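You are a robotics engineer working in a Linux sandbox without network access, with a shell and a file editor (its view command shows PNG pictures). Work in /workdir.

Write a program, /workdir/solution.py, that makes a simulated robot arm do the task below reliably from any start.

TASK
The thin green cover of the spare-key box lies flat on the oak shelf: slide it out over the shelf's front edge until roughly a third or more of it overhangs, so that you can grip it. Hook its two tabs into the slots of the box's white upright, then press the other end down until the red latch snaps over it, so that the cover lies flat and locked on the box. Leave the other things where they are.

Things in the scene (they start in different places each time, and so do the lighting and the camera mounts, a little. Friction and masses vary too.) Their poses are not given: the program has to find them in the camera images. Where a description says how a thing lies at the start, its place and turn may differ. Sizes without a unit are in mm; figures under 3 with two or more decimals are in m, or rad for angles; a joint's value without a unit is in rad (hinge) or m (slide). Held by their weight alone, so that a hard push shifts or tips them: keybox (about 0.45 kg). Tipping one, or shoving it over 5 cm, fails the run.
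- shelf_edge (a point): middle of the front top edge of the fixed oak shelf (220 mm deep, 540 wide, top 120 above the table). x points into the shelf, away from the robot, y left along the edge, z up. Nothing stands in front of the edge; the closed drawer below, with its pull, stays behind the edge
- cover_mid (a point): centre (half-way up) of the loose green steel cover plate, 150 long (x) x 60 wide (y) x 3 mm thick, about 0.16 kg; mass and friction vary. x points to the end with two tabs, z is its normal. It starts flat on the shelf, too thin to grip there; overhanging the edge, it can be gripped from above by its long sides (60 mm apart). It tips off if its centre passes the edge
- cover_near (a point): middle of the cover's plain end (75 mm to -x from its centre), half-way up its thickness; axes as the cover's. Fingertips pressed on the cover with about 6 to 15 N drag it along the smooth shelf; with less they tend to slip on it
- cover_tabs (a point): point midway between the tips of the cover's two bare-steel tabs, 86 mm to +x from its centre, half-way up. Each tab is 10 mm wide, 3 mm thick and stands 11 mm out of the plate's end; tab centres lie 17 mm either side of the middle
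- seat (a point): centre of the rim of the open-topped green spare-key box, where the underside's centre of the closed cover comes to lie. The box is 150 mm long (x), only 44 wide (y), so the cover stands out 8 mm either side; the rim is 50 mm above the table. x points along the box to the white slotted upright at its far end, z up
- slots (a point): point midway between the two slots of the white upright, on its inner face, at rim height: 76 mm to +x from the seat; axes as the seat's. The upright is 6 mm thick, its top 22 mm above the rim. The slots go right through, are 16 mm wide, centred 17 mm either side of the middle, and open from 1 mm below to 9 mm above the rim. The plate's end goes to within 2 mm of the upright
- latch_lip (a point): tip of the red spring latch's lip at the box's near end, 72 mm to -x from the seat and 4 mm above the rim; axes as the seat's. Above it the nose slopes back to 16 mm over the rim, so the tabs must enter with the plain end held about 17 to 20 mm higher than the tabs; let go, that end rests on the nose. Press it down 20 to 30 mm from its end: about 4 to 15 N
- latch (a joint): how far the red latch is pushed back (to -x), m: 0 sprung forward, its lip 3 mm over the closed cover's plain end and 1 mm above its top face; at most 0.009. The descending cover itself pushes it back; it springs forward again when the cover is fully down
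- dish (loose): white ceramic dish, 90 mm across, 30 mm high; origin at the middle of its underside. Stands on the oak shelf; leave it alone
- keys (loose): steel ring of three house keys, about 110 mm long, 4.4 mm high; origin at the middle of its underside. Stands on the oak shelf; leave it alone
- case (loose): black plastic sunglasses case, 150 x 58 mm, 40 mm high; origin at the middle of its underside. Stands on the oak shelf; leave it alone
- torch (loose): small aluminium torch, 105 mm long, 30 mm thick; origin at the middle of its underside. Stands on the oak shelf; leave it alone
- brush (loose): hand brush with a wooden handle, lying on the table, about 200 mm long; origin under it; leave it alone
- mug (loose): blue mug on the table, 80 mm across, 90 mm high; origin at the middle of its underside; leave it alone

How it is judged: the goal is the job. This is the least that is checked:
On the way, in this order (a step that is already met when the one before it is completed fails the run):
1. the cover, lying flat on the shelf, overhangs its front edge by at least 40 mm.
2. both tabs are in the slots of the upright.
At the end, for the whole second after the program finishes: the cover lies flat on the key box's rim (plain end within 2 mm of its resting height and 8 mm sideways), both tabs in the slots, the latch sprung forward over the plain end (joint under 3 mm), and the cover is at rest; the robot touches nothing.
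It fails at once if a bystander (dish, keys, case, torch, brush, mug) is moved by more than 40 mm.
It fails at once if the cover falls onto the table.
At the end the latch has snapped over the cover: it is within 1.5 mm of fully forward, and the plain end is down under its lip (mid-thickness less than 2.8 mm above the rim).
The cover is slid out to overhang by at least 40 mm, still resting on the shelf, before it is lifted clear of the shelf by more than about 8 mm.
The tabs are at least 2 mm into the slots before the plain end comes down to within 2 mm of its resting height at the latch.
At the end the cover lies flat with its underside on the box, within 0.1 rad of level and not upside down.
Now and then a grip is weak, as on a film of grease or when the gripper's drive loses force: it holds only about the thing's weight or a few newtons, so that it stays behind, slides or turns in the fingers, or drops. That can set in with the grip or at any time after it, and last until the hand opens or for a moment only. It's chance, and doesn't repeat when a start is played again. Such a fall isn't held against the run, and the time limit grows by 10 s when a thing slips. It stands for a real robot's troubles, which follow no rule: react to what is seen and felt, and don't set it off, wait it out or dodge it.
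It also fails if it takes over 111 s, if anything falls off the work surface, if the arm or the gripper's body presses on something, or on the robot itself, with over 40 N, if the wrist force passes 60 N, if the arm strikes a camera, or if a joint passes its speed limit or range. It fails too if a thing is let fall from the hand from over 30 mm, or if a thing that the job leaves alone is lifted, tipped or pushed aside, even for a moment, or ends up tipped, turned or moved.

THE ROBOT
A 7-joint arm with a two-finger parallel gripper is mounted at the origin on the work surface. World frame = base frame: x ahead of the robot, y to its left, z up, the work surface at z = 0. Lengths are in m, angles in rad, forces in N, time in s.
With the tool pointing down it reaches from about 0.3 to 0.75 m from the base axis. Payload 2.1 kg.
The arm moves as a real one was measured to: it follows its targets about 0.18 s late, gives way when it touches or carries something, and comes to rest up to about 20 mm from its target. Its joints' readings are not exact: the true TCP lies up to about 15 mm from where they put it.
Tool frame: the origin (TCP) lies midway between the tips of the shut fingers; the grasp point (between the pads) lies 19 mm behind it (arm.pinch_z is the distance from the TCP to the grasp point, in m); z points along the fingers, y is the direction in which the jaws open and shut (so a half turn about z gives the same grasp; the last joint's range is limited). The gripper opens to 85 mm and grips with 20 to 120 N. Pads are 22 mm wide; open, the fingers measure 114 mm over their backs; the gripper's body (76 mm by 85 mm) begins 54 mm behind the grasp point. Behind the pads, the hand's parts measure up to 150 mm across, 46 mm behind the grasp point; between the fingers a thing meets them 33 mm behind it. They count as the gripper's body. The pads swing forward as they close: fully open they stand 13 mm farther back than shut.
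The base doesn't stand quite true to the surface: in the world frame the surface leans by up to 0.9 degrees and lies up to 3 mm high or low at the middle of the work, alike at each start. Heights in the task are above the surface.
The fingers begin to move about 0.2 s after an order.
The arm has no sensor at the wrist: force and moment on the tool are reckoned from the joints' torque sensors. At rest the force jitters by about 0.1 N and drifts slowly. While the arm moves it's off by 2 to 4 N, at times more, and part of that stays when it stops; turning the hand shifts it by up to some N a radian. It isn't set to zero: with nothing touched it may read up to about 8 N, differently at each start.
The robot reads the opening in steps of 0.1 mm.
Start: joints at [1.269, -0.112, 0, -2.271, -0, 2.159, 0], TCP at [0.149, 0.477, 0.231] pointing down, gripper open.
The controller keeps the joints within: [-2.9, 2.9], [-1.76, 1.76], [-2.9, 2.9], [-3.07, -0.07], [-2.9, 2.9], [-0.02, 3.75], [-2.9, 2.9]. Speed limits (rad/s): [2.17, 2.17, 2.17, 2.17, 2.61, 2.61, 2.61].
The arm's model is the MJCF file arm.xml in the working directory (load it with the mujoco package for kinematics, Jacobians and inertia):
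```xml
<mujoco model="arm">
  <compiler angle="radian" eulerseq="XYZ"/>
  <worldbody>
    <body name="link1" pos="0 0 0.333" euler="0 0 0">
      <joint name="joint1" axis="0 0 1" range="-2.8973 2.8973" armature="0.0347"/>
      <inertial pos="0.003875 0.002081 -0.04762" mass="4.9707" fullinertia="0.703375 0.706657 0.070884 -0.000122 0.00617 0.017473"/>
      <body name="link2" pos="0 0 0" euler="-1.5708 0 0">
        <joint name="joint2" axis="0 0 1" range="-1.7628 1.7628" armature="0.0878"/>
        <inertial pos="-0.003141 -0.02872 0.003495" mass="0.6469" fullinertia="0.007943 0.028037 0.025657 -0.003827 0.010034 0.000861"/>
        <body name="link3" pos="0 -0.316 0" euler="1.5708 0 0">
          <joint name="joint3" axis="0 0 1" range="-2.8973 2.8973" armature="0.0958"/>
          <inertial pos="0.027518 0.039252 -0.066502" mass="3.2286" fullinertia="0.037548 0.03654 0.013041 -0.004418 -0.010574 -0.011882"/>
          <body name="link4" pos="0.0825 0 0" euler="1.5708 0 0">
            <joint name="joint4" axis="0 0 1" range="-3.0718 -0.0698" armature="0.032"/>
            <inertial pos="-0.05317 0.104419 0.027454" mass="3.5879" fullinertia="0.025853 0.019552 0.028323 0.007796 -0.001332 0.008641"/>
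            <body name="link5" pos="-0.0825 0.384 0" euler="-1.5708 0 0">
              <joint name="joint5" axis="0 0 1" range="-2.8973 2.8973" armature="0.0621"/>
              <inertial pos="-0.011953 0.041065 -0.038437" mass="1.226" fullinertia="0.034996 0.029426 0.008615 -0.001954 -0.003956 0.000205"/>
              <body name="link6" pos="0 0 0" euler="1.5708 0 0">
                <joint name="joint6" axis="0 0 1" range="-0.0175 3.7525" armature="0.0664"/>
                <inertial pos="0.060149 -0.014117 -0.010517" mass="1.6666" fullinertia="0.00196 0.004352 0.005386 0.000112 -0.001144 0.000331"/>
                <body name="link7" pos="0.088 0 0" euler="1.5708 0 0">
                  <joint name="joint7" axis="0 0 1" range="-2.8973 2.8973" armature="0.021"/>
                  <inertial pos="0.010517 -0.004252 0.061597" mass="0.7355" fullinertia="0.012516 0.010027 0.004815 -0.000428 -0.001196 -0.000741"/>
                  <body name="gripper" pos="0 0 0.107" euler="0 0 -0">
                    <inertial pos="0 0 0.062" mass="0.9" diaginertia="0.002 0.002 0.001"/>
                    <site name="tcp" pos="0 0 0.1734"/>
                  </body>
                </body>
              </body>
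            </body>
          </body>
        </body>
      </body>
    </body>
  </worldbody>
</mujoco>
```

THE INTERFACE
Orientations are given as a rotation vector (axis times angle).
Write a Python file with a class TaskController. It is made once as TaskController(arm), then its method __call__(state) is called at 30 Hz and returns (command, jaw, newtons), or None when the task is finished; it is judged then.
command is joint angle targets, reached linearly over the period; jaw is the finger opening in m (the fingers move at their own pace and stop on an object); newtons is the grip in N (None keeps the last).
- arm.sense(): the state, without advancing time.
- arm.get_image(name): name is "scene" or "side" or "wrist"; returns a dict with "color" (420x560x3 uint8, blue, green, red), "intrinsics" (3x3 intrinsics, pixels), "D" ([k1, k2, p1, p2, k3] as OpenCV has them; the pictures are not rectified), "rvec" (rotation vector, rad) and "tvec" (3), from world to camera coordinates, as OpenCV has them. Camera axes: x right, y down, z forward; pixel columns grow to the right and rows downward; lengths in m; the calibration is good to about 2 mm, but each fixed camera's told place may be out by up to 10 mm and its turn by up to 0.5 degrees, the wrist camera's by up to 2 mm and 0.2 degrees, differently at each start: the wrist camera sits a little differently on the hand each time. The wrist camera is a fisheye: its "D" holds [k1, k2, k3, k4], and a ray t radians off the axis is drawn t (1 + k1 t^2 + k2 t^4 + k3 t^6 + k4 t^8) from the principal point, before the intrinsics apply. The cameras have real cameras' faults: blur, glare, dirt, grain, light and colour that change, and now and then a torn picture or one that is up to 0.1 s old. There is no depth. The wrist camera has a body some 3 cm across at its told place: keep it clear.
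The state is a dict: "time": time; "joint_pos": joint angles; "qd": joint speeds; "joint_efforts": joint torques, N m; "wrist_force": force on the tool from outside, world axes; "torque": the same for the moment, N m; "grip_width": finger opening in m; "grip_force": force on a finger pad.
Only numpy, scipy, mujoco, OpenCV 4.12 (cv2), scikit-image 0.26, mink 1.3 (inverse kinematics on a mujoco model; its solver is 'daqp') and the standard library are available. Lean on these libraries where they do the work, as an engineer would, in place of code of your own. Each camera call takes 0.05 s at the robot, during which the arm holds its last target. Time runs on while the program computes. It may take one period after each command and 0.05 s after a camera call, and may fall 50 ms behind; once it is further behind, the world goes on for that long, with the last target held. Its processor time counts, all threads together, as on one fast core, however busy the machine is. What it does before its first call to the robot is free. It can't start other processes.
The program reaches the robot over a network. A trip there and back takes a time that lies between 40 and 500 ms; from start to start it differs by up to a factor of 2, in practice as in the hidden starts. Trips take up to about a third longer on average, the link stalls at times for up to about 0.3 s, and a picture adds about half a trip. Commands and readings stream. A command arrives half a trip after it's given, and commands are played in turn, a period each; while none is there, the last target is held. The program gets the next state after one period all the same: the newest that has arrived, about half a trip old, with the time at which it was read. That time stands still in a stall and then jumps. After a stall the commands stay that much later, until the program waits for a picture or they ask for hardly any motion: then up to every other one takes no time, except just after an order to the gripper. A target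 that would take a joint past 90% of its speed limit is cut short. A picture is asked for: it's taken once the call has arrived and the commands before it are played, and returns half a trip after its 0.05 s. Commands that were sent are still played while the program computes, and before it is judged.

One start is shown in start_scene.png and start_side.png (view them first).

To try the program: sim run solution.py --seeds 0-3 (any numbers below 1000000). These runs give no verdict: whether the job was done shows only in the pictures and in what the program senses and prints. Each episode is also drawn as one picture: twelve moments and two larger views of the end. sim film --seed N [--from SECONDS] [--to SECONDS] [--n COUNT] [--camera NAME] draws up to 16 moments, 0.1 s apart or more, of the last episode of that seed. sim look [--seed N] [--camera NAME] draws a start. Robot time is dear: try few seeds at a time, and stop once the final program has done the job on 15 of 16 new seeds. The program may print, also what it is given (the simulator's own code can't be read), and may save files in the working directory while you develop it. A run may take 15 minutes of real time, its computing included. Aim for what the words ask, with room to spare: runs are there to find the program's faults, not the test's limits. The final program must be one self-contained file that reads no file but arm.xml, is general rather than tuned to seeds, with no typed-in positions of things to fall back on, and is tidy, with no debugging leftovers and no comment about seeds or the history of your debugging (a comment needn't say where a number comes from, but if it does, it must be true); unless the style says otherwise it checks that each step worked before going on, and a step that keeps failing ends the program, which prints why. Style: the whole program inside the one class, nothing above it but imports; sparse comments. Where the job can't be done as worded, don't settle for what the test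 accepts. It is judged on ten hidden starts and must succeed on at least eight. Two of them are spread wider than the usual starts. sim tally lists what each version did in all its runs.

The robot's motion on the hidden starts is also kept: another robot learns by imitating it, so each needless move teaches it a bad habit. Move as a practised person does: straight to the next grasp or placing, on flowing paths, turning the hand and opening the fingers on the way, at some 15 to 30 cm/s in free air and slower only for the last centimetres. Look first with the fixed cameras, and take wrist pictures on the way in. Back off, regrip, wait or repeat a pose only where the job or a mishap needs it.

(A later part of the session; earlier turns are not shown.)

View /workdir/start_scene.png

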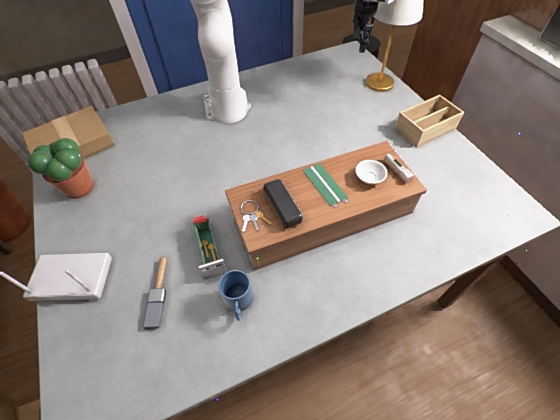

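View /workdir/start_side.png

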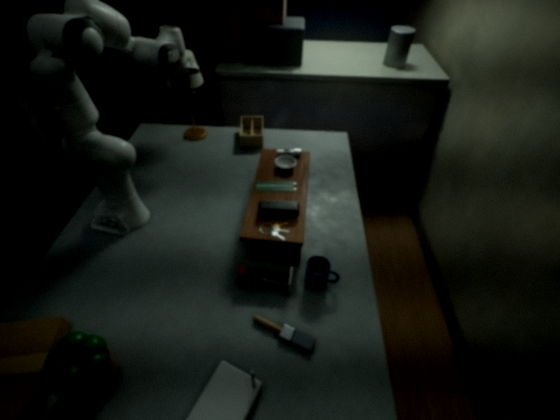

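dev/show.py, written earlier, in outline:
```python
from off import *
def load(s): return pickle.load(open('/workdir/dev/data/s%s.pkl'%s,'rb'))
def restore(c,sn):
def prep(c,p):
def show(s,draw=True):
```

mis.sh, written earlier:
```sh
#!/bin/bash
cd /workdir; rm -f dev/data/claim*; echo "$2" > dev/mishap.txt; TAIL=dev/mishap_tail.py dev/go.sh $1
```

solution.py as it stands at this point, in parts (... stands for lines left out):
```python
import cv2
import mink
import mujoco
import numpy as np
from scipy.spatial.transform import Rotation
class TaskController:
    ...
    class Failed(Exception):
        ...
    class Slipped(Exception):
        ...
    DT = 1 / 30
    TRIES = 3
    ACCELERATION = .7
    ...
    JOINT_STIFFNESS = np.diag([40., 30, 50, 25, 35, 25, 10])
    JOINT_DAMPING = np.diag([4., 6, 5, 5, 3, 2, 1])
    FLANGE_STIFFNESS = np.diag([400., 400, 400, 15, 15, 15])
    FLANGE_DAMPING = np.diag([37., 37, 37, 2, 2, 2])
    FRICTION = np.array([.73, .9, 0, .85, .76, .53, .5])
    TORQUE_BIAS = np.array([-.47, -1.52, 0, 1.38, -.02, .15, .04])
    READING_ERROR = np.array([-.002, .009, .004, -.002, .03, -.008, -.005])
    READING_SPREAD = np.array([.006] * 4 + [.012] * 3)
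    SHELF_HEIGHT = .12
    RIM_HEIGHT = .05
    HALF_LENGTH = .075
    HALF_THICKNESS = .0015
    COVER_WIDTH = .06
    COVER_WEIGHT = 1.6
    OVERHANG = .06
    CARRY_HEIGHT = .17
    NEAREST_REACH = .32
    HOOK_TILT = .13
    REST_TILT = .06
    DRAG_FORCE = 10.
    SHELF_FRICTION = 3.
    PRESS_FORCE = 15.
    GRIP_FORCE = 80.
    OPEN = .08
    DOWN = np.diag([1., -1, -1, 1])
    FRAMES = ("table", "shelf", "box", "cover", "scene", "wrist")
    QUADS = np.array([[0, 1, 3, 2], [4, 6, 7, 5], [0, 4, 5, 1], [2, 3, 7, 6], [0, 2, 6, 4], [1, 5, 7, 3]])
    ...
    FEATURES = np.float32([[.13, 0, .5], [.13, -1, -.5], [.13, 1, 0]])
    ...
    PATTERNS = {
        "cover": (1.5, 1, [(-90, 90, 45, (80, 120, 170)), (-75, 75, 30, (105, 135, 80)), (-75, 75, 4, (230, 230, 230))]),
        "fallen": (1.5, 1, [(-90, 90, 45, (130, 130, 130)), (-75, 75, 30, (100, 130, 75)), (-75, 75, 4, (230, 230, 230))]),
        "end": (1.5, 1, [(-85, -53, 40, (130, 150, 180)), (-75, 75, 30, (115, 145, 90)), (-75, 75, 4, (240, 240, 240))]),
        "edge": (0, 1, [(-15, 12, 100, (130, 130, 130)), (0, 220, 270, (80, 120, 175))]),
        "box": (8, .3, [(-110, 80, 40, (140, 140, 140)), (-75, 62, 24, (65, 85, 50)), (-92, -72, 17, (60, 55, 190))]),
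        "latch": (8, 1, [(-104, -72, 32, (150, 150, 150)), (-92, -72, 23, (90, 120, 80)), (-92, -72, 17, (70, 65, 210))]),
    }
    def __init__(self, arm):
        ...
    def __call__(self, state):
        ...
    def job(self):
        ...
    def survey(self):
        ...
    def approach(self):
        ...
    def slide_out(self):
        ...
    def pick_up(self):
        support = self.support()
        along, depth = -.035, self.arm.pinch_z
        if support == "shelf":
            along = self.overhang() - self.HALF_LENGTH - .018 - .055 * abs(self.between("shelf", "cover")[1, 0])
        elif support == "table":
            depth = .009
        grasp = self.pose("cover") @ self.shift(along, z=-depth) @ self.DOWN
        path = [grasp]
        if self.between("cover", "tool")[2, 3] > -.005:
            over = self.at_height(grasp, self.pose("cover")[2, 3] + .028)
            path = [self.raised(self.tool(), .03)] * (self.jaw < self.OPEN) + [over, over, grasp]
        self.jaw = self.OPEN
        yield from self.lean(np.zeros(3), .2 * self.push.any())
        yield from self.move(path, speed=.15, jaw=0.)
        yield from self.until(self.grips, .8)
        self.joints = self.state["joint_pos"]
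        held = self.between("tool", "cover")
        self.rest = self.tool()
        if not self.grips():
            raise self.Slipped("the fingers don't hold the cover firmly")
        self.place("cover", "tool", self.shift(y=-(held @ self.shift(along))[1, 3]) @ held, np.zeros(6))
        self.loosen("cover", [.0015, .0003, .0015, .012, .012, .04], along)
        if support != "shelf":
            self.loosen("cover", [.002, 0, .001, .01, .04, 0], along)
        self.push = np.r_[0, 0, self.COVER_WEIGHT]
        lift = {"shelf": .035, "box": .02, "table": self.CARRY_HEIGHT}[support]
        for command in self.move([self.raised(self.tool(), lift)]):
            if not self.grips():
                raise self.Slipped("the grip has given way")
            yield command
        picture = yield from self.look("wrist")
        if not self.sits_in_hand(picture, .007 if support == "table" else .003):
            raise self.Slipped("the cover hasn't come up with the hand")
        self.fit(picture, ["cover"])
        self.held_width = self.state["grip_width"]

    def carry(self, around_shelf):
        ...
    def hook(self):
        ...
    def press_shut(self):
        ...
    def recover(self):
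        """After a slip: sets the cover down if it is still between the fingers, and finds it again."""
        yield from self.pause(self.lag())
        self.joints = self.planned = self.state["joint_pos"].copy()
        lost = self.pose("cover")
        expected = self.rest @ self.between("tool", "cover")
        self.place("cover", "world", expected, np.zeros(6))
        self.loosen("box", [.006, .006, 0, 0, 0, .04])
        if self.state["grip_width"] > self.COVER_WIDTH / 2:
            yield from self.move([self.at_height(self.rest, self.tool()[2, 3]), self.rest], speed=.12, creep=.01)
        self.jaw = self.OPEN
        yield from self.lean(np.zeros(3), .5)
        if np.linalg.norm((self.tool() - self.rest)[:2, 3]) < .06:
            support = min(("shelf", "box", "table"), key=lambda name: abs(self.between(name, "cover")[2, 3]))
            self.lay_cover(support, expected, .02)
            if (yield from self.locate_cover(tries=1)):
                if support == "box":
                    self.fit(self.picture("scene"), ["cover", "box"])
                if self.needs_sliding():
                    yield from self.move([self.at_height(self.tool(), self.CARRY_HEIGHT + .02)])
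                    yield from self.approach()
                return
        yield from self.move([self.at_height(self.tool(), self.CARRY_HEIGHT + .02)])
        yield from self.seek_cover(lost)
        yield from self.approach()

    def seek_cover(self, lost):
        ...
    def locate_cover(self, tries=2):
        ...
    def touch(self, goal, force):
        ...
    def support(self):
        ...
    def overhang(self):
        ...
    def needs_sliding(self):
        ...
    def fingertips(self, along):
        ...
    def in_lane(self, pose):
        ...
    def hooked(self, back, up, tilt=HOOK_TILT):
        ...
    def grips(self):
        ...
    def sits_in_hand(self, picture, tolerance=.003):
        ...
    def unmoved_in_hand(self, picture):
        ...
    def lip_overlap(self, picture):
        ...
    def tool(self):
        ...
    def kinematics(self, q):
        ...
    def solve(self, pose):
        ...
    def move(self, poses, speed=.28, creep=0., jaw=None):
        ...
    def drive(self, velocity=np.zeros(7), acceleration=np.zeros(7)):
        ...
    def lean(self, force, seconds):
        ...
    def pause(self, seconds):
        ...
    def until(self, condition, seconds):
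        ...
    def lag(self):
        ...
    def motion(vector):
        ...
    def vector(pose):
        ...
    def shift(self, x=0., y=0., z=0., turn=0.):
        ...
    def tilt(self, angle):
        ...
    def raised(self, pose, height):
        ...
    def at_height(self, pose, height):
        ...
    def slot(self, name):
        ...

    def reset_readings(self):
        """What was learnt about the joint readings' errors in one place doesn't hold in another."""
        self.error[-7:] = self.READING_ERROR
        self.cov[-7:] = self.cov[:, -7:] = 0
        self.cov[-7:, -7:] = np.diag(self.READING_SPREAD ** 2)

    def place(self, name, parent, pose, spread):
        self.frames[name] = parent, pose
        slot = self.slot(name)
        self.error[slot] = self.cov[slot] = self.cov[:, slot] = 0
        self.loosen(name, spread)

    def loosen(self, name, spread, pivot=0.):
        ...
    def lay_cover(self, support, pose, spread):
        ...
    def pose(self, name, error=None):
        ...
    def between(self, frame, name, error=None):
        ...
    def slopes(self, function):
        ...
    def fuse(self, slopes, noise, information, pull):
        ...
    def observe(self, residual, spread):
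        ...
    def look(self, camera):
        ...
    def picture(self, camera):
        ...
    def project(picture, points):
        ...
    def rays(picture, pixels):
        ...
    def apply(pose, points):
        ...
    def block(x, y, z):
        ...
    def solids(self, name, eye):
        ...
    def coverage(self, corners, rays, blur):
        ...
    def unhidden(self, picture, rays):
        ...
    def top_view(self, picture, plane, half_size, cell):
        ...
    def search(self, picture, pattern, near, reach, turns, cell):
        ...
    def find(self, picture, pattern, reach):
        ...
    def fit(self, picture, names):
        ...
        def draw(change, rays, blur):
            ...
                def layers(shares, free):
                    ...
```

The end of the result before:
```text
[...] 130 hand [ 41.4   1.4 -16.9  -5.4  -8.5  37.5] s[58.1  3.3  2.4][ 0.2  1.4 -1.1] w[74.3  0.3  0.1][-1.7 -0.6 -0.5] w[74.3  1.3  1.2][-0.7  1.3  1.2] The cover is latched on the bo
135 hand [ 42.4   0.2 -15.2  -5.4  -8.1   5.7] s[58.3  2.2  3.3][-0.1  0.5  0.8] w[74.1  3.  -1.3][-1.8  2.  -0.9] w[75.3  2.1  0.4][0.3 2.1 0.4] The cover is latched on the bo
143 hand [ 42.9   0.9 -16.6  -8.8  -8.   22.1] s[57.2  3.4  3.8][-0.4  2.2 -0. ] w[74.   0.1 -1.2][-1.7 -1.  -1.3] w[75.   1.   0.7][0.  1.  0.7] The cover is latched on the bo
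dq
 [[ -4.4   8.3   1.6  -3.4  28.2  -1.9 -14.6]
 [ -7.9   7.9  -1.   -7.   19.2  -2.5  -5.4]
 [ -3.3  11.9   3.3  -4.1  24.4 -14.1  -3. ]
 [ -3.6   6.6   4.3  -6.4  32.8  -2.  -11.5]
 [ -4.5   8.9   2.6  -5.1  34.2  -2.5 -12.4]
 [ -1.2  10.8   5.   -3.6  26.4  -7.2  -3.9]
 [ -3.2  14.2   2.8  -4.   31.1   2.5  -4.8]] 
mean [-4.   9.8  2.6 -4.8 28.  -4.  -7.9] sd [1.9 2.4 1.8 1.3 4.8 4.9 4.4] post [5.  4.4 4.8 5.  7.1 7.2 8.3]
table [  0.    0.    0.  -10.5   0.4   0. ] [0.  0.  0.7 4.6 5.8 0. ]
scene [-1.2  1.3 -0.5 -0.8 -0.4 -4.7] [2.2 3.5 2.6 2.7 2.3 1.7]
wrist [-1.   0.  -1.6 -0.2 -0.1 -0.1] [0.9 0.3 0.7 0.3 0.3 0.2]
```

```bash
cd /workdir && python - <<'E'
s=open('solution.py').read()
s=s.replace("@ held, np.zeros(6))","@ held)").replace("expected, np.zeros(6))","expected)").replace("def place(self, name, parent, pose, spread):","def place(self, name, parent, pose, spread=(0,) * 6):")
open('solution.py','w').write(s)
E
cat dev/t4.py; export OMP_NUM_THREADS=1; cd dev; python t4.py | tail -60
```

```bash
cd /workdir && dev/mis.sh 20-22 "[('carry',0.6,0.0597,30),('carry',2.0,0.0597,30),('hook',0.4,0.0597,30)]"
```

```text
from show import *
P=[pickle.load(open(f,'rb')) for f in glob.glob('/workdir/dev/data/p0_*')]
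base=dict(P[0]['scene'],st=P[0]['st']);base['rvec']=np.mean([p['scene']['rvec'] for p in P],0);base['tvec']=np.mean([p['scene']['tvec'] for p in P],0)
class C(TC):
    def search(s,p,pat,*a):
        r=super().search(p,pat,*a);s.sc.append(round(r[1],2));s.p=p
        if pat=='box':s.b=np.linalg.inv(s.pose('scene'))@r[0]
        return r
    def place(s,n,par,pose,spread=np.zeros(6)):
        super().place(n,par,pose,np.array(spread)*(2 if n=='scene' else 1))
L=[]
for f in sorted(glob.glob('/workdir/dev/looks/s*.png')):
    a=Fake();a.im=dict(base,color=cv2.imread(f));c=C(a);c.sc=[];c.state=base['st']
    try:c.survey()
    except c.Failed as e:print(f,e,c.sc);continue
    print(f[-7:-4],(c.vector(c.between('box','scene')@c.b)[[0,1,5]]*1e3).round(),c.sc[2],end='; ')
    L+=[cv2.resize(overlay(c,c.p,N),(204,235),interpolation=cv2.INTER_AREA) for N in(['box'],)]
sheet(L,10)
100 [ -4.  -3. -13.] 0.8; 101 [-5.  1. 22.] 0.79; 102 [-4.  3. 38.] 0.84; 103 [-2. -0. -5.] 0.87; 104 [-2.  6. 54.] 0.81; 105 [-5.  1. -9.] 0.72; 106 [-2.  2.  9.] 0.85; 107 [ -0.  -1. -31.] 0.82; 108 [ -2.  -2. -48.] 0.84; 109 [ 0.  2. 32.] 0.85; 110 [ -5.   1. -26.] 0.81; 111 [ 0. -0. 12.] 0.8; 112 [-2.  2. 14.] 0.78; 113 [2. 0. 9.] 0.81; 114 [ 6.  7. 71.] 0.84; 115 [ 3.  3. 30.] 0.81; 116 [2. 1. 7.] 0.86; 117 [-5.  3. 73.] 0.8; 118 [ -4.  -2. -28.] 0.8; 119 [-5.  2. 34.] 0.79; 120 [ 3.  3. 25.] 0.77; 121 [-1.  0. -3.] 0.83; 122 [ -2.   8. 111.] 0.8; 123 [ 4.  2. 40.] 0.86; 124 [ 3.  2. 48.] 0.84; 125 [ -0.  -5. -62.] 0.78; 126 [ -7.  -1. -12.] 0.84; 127 [  6.  -6. -76.] 0.83; 128 [ -4.  -4. -21.] 0.78; 129 [-6.  4. 52.] 0.81; 130 [-7.  2. 41.] 0.83; 131 [ 4.  1. 30.] 0.84; 132 [ -0.   0. -20.] 0.85; 133 [-1.  2. 58.] 0.8; 134 [ 2.  2. 38.] 0.86; 135 [ 3.  2. 30.] 0.84; 136 [-4.  2. 39.] 0.81; 137 [ 1.  1. 36.] 0.84; 138 [-2.  2. 24.] 0.81; 139 [-2. -2. 11.] 0.78; 140 [-1. -1. -3.] 0.85; 141 [-2.  5. 69.] 0.85; 142 [ 1.  5. 68.] 0.83; 143 [ -8.  17. 247.] 0.8; 144 [ 1. -1. 16.] 0.84; 145 [ 1. -0. -8.]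 0.83; 146 [  6.  -1. -38.] 0.78; 147 [ -2.  -1. -33.] 0.84;
```

```text
seed 20: ran (23.79 s, 1.54 s of it while the program computed)
  peaks (forces smoothed over 0.04 s; joint_speed as a share of its limit): {'wrist_N': 14.03, 'joint_speed': 0.4}
    MISHAP ('hook', 0.4, 0.0597, 30)
    onset 15.1667
    lip 3.2
    The cover is latched on the box.
seed 21: ran (24.43 s, 1.48 s of it while the program computed)
  peaks (forces smoothed over 0.04 s; joint_speed as a share of its limit): {'wrist_N': 27.27, 'joint_speed': 0.41}
    MISHAP ('carry', 0.6, 0.0597, 30)
    onset 10.4333
    Gripping again: the cover has turned in the fingers
    Stopped: the cover is lost from sight while it slides
seed 22: ran (35.77 s, 1.93 s of it while the program computed)
  peaks (forces smoothed over 0.04 s; joint_speed as a share of its limit): {'wrist_N': 15.68, 'joint_speed': 0.41}
    MISHAP ('carry', 2.0, 0.0597, 30)
    Gripping again: the grip has given way
    onset 16.6583
    Gripping again: the cover has turned in the fingers
    Hooking again: the tabs have missed the slots
    lip 2.4
    The cover is latched on the box.
seed 20 drawn, picture: /workdir/pics/film_29_20.png
seed 21 drawn, picture: /workdir/pics/film_29_21.png
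seed 22 drawn, picture: /workdir/pics/film_29_22.png
3 run
```

View /workdir/pics/film_29_21.png

View /workdir/pics/film_29_22.png

```bash
cd /workdir/dev; export OMP_NUM_THREADS=1; python show.py 21; sim tally | tail -2
```

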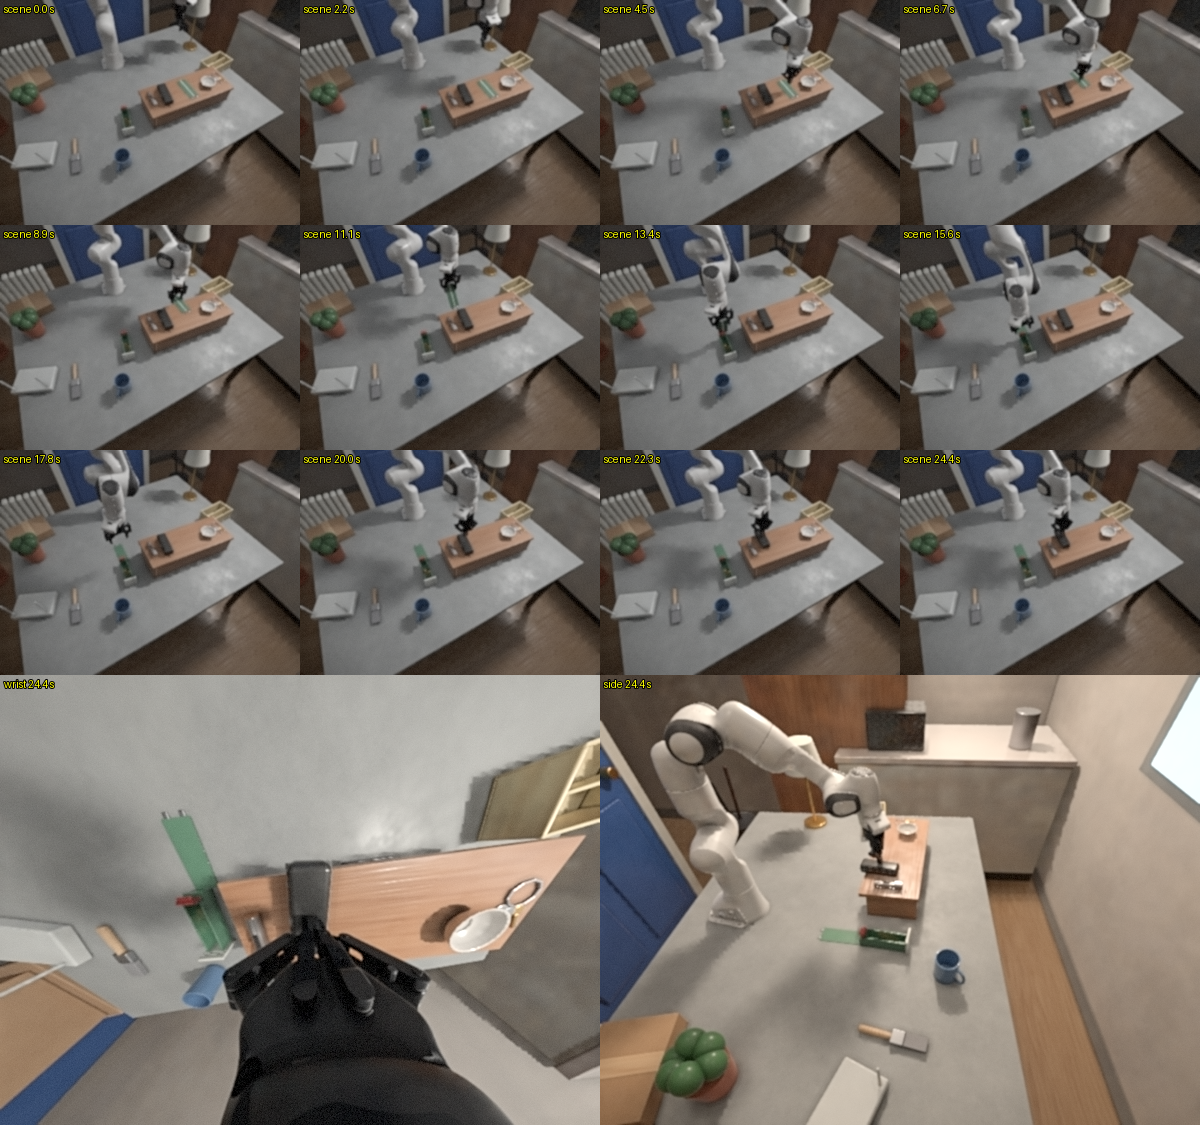

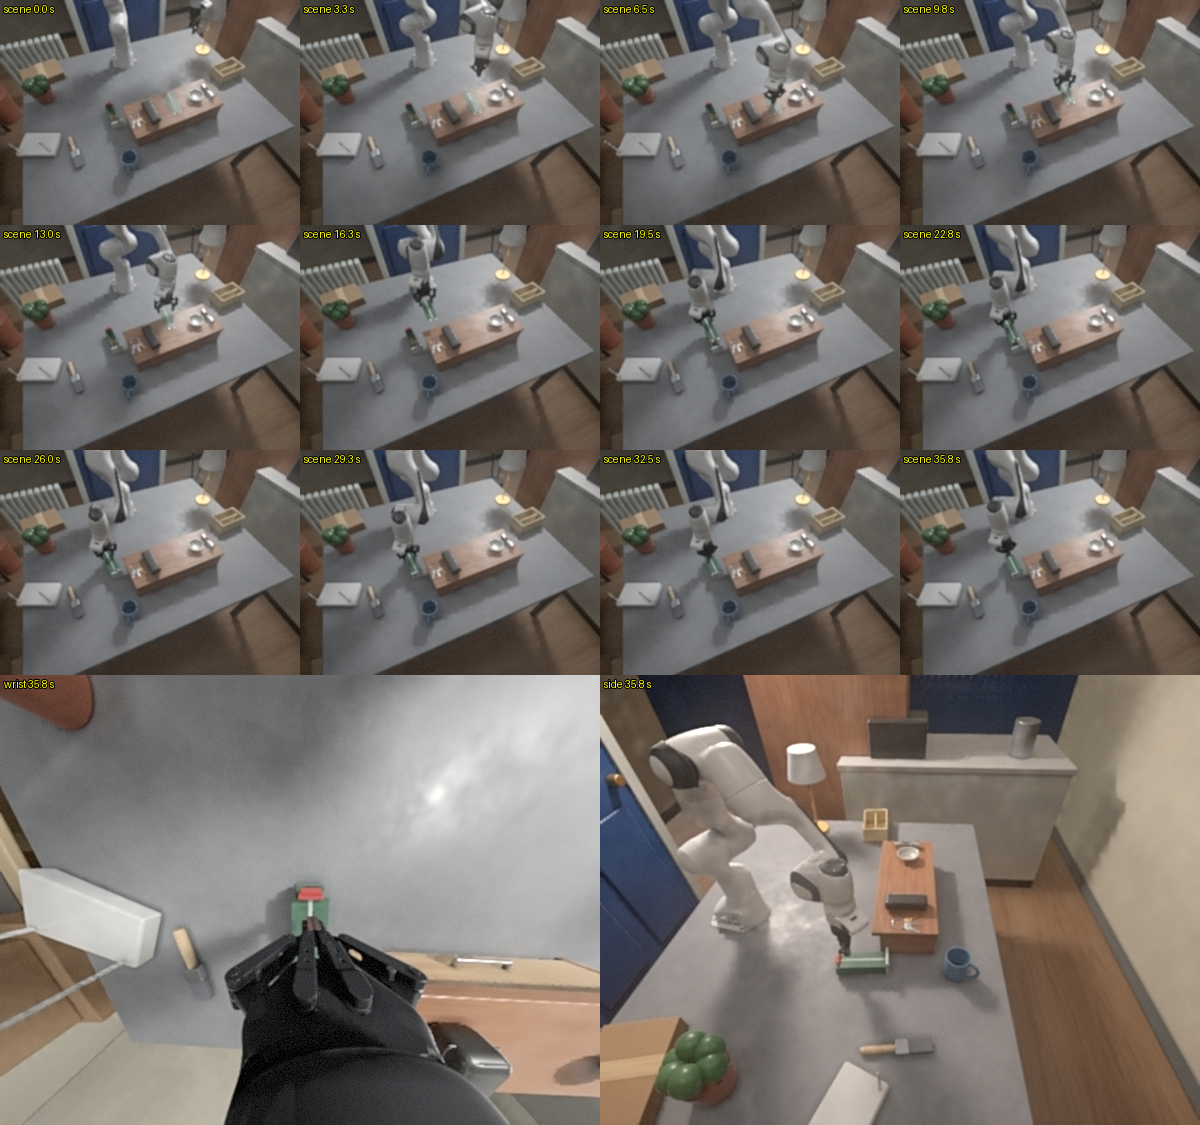

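```text
t=0.2 scene  track [0. 0. 0. 0. 0. 0.]
      search cover 0.89
      search edge 0.93
      fit ['cover', 'shelf'] None [ -63.5  472.2   91.6   -4.5   36.5 1359.1] -> [ -66.1  471.9   91.5   -6.2   36.4 1290.9] oh -31.6
      search box 0.79
      fit ['box'] None [-434.6  568.9  169.4   -6.7   36.2 1259.1] -> [-436.7  567.8  168.6  -11.5   34.  1279. ] 
t=3.8 wrist approach/locate_cover/look/pause track [ 0.3 -0.2  0.7  0.   0.2  0.5]
      search end 0.96
      find ['cover'] True [-8.5 -0.2 70.8  0.  -0.2 -0.5] -> [-5.6  3.6 70.5 -1.3  2.1 -0. ] 
      fit ['cover', 'shelf'] None [-5.6  3.6 70.5 -1.3  2.1 -0. ] -> [ -6.1   3.   72.2 -11.3  -4.1 -10.1] oh -31.7
t=7.0 wrist slide_out/locate_cover/look/pause track [ 2.3 -1.4 -0.4  1.   2.3  0. ]
      search end 0.92
      find ['cover'] True [-10.2   1.4   1.9  -1.   -2.3   0.1] -> [-8.3  2.4  1.9 -1.  -2.4 -0.7] 
      fit ['cover', 'shelf'] None [-8.3  2.4  1.9 -1.  -2.4 -0.7] -> [-8.1  2.4  2.1  5.2  6.5  1.2] oh 57.0
t=9.8 wrist pick_up/look/pause track [ 0.7 -0.   0.7 -2.1  0.3 -0.7]
      search end 0.78
      fit ['cover'] None [ 38.2   0.  -17.9  -0.4  -1.6   0.6] -> [ 38.3   0.8 -17.5  -3.2  -7.8  20.1] 
t=12.8 wrist carry/look/pause track [-1.6  0.1  0.5  0.4 -4.5  1.5]
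      search end 0.51
t=15.6 wrist recover/locate_cover/look/pause track [ 0.5 -0.1 -1.5  0.   1.5 -0.2]
      search end 0.40
      find ['cover'] False [ 38.8   0.9 -15.   -3.6  24.2  20.3] -> [ 38.8   0.9 -15.   -3.6  24.2  20.3] 
t=17.1 scene recover/seek_cover/look/pause track [-0.1  0.2  0.  -1.8  0.9 -0.5]
      search cover 0.60
      search fallen 0.26
      search fallen 0.50
      fit ['cover', 'shelf'] None [ 105.7 -238.5   52.6   12.9  159.5  221.7] -> [  95.9 -237.4   53.3   16.8  160.7  239.2] oh -15.8
t=19.5 wrist recover/approach/locate_cover/look/pause track [-0.2 -0.5 -0.  -0.1  1.1  1.2]
      search end 0.71
      find ['cover'] True [-8.2  0.2 71.5  0.1 -1.1 -1.3] -> [ 8.6  2.1 64.1  8.  32.1 -3.5] 
      fit ['cover', 'shelf'] None [ 8.6  2.1 64.1  8.  32.1 -3.5] -> [ 10.4   0.9  62.1   4.9  37.7 -37.4] oh -14.8
t=22.5 wrist slide_out/locate_cover/look/pause track [ 21.7  -6.5 -26.3  23.7  54.1   2.4]
      search end 0.27
      find ['cover'] False [-29.8   8.7  26.2 -26.5 -52.9  -0.7] -> [-29.8   8.7  26.2 -26.5 -52.9  -0.7] 
t=23.0 wrist slide_out/locate_cover/look/pause track [ 0.   0.  -0.   0.   0.   0.1]
      search end 0.28
      find ['cover'] False [-29.8   8.7  26.2 -26.5 -52.9  -0.8] -> [-29.8   8.7  26.2 -26.5 -52.9  -0.8] 
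dq [-0.0016  0.0125  0.0046 -0.0121  0.0482 -0.0296  0.0135] table [ 0.      0.      0.0013 -0.0026 -0.0055  0.    ] scene [ 0.0011  0.0034  0.0055 -0.004  -0.0021 -0.003 ] wrist [-0.0004  0.0001 -0.0006  0.0005  0.0002  0.0003]
version 8, dev/logged.py: 3 runs, on seeds 20-22; peak wrist force 27 N, highest fall 7 mm, largest shift of a thing to be left alone 50 mm
The program as it stands hasn't run.
```

```bash
cd /workdir; sim film --seed 21 --from 10.3 --to 15.6 --n 16 --camera side; sim film --seed 22 --from 16.5 --to 29 --n 16 --camera side
```

```text
picture: /workdir/pics/part_3_21.png
picture: /workdir/pics/part_4_22.png
```

View /workdir/pics/part_3_21.png

```bash
cd /workdir/dev; export OMP_NUM_THREADS=1; python show.py 22 | tail -32; python -c "
from show import *
curves(21,9.5,16)"
```

View /workdir/dev/w.png

View /workdir/dev/v.png

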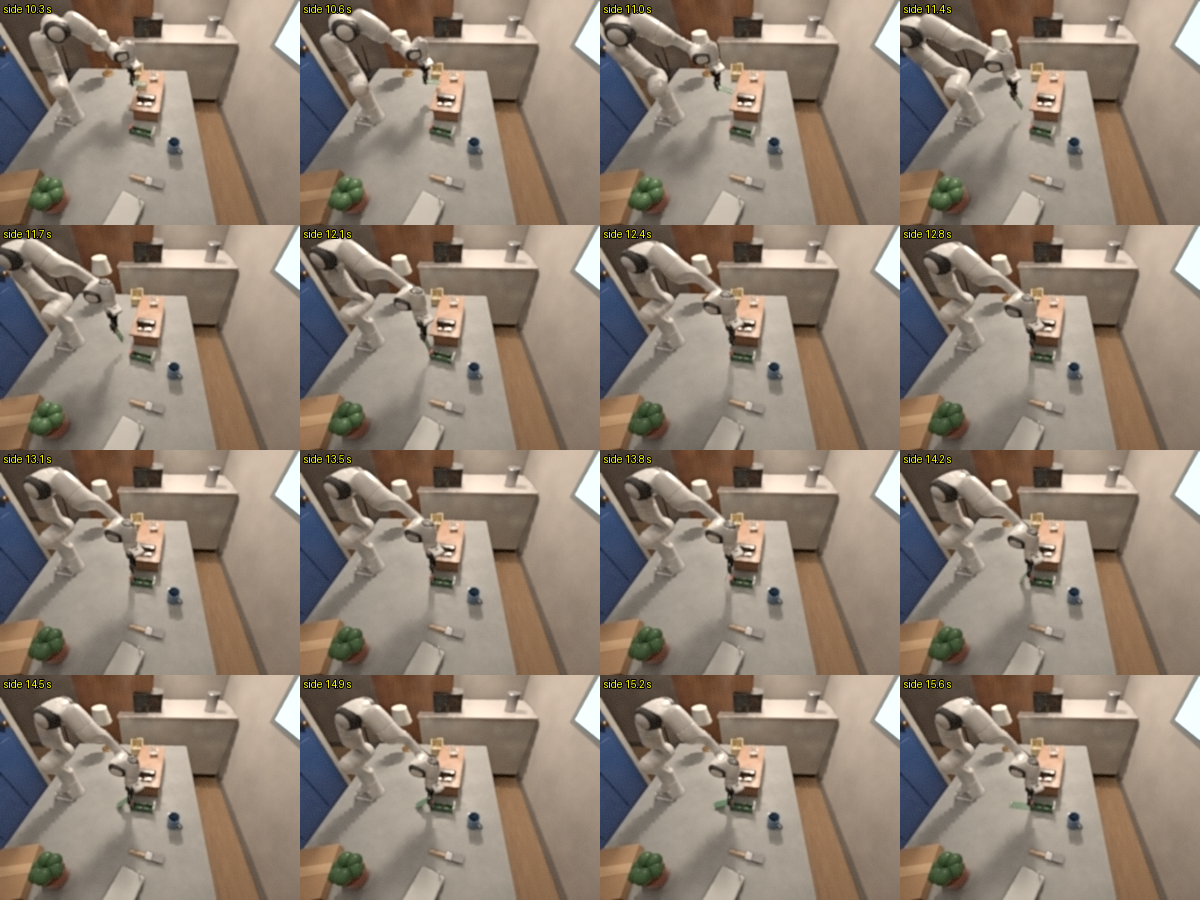

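```text
      fit ['cover', 'shelf'] None [42.6 -8.9 21.4 -1.9 -8.   4.2] -> [42.4 -5.4 21.3 -9.9 -6.3 61.7] oh 53.9
t=14.6 wrist pick_up/look/pause track [ 0.4 -0.  -0.3 -1.2  0.5 -0.6]
      search end 0.81
      fit ['cover'] None [ 49.7  -0.  -17.6  -0.4  -1.7  -0.6] -> [ 51.1   1.4 -15.1  -6.   -5.5  28.9] 
t=17.4 wrist carry/look/pause track [-0.3 -0.1 -1.2 -0.8  0.4 -0.7]
      search end 0.61
t=20.6 wrist recover/locate_cover/look/pause track [-0.2  0.2 -1.9 -0.7  1.6 -0. ]
      search end 0.88
      find ['cover'] True [ 52.2   1.3 -12.2  -5.8  26.5  28.9] -> [ 52.2   1.3 -12.2  -5.8  26.5  28.9] 
      fit ['cover', 'box'] None [ 27.2  -0.    1.5   0.  136.4  -0. ] -> [ 34.7  19.6  -0.7   2.5 166.9  36.3] 
t=21.2 scene recover/locate_cover/look/pause track [-0.2  0.1 -1.9 -0.7  1.5  0. ]
      fit ['cover', 'box'] None [ 34.7  19.6  -0.7   2.5 166.9  36.3] -> [ 28.8  13.8  14.3  -1.7 119.9 -25.4] 
t=23.5 wrist pick_up/look/pause track [-0.1  0.4 -0.5 -2.  -0.2 -0.9]
      search end 0.90
      fit ['cover'] None [ 35.7   0.  -16.7   2.8  -1.8   0.9] -> [ 37.1  -0.1 -13.8   1.6 -42.2  -3.6] 
t=25.0 scene hook/look/pause track [ 0.7  1.  -4.9 -4.2  4.4 -0.5]
      fit ['cover', 'box'] None [ 59.2  -0.7   8.3  -4.  125.5   0.8] -> [56.1 -0.9 17.  -8.3 93.  -0.3] 
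t=26.9 wrist hook/look/pause track [  1.7   4.2 -18.2 -11.7  10.8  -0.4]
      search end 0.66
      search latch 0.50
      find ['cover'] True [ 78.6  -3.3  19.4 -11.1  48.7   1.2] -> [ 71.3  -6.4  18.5 -11.3  51.5  17.1] 
      fit ['cover', 'box'] None [ 71.3  -6.4  18.5 -11.3  51.5  17.1] -> [62.9 -7.9 14.6 -5.  37.5 32.6] 
t=28.3 scene hook/look/pause track [ 1.5  1.9 -6.2 -5.5  9.6  4. ]
      fit ['cover', 'box'] None [ 60.3  -2.1  10.   -5.7 120.3  -3.4] -> [ 60.2  -1.5  10.8  -8.5 117.4   1.1] 
t=30.1 wrist hook/look/pause track [ 0.8  2.2 -6.9 -5.2  6.3 -0.3]
      search end 0.65
      search latch 0.87
      find ['cover'] True [77.3 -1.9  7.6 -4.9 53.5  0.7] -> [75.5 -1.   7.6 -4.9 53.4 -1.2] 
      fit ['cover', 'box'] None [75.5 -1.   7.6 -4.9 53.4 -1.2] -> [73.5 -0.8  7.7 -5.  36.3 -5.3] 
t=34.1 wrist press_shut/look/pause track [ 0.1  0.2 -0.2 -1.4 -0.5 -0.7]
      fit ['cover', 'box'] None [75.  0.  0.  0.  0. -0.] -> [76.1  1.5 -0.6 -0.2  8.6  7.7] 
dq [-0.0039 -0.0013  0.003  -0.0063  0.0387  0.0097 -0.022 ] table [ 0.      0.      0.0002 -0.0191  0.012   0.    ] scene [-0.004   0.0049 -0.0028  0.0024 -0.0032 -0.0073] wrist [-0.0007 -0.0004 -0.0031 -0.0002  0.0004 -0.0006]
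```

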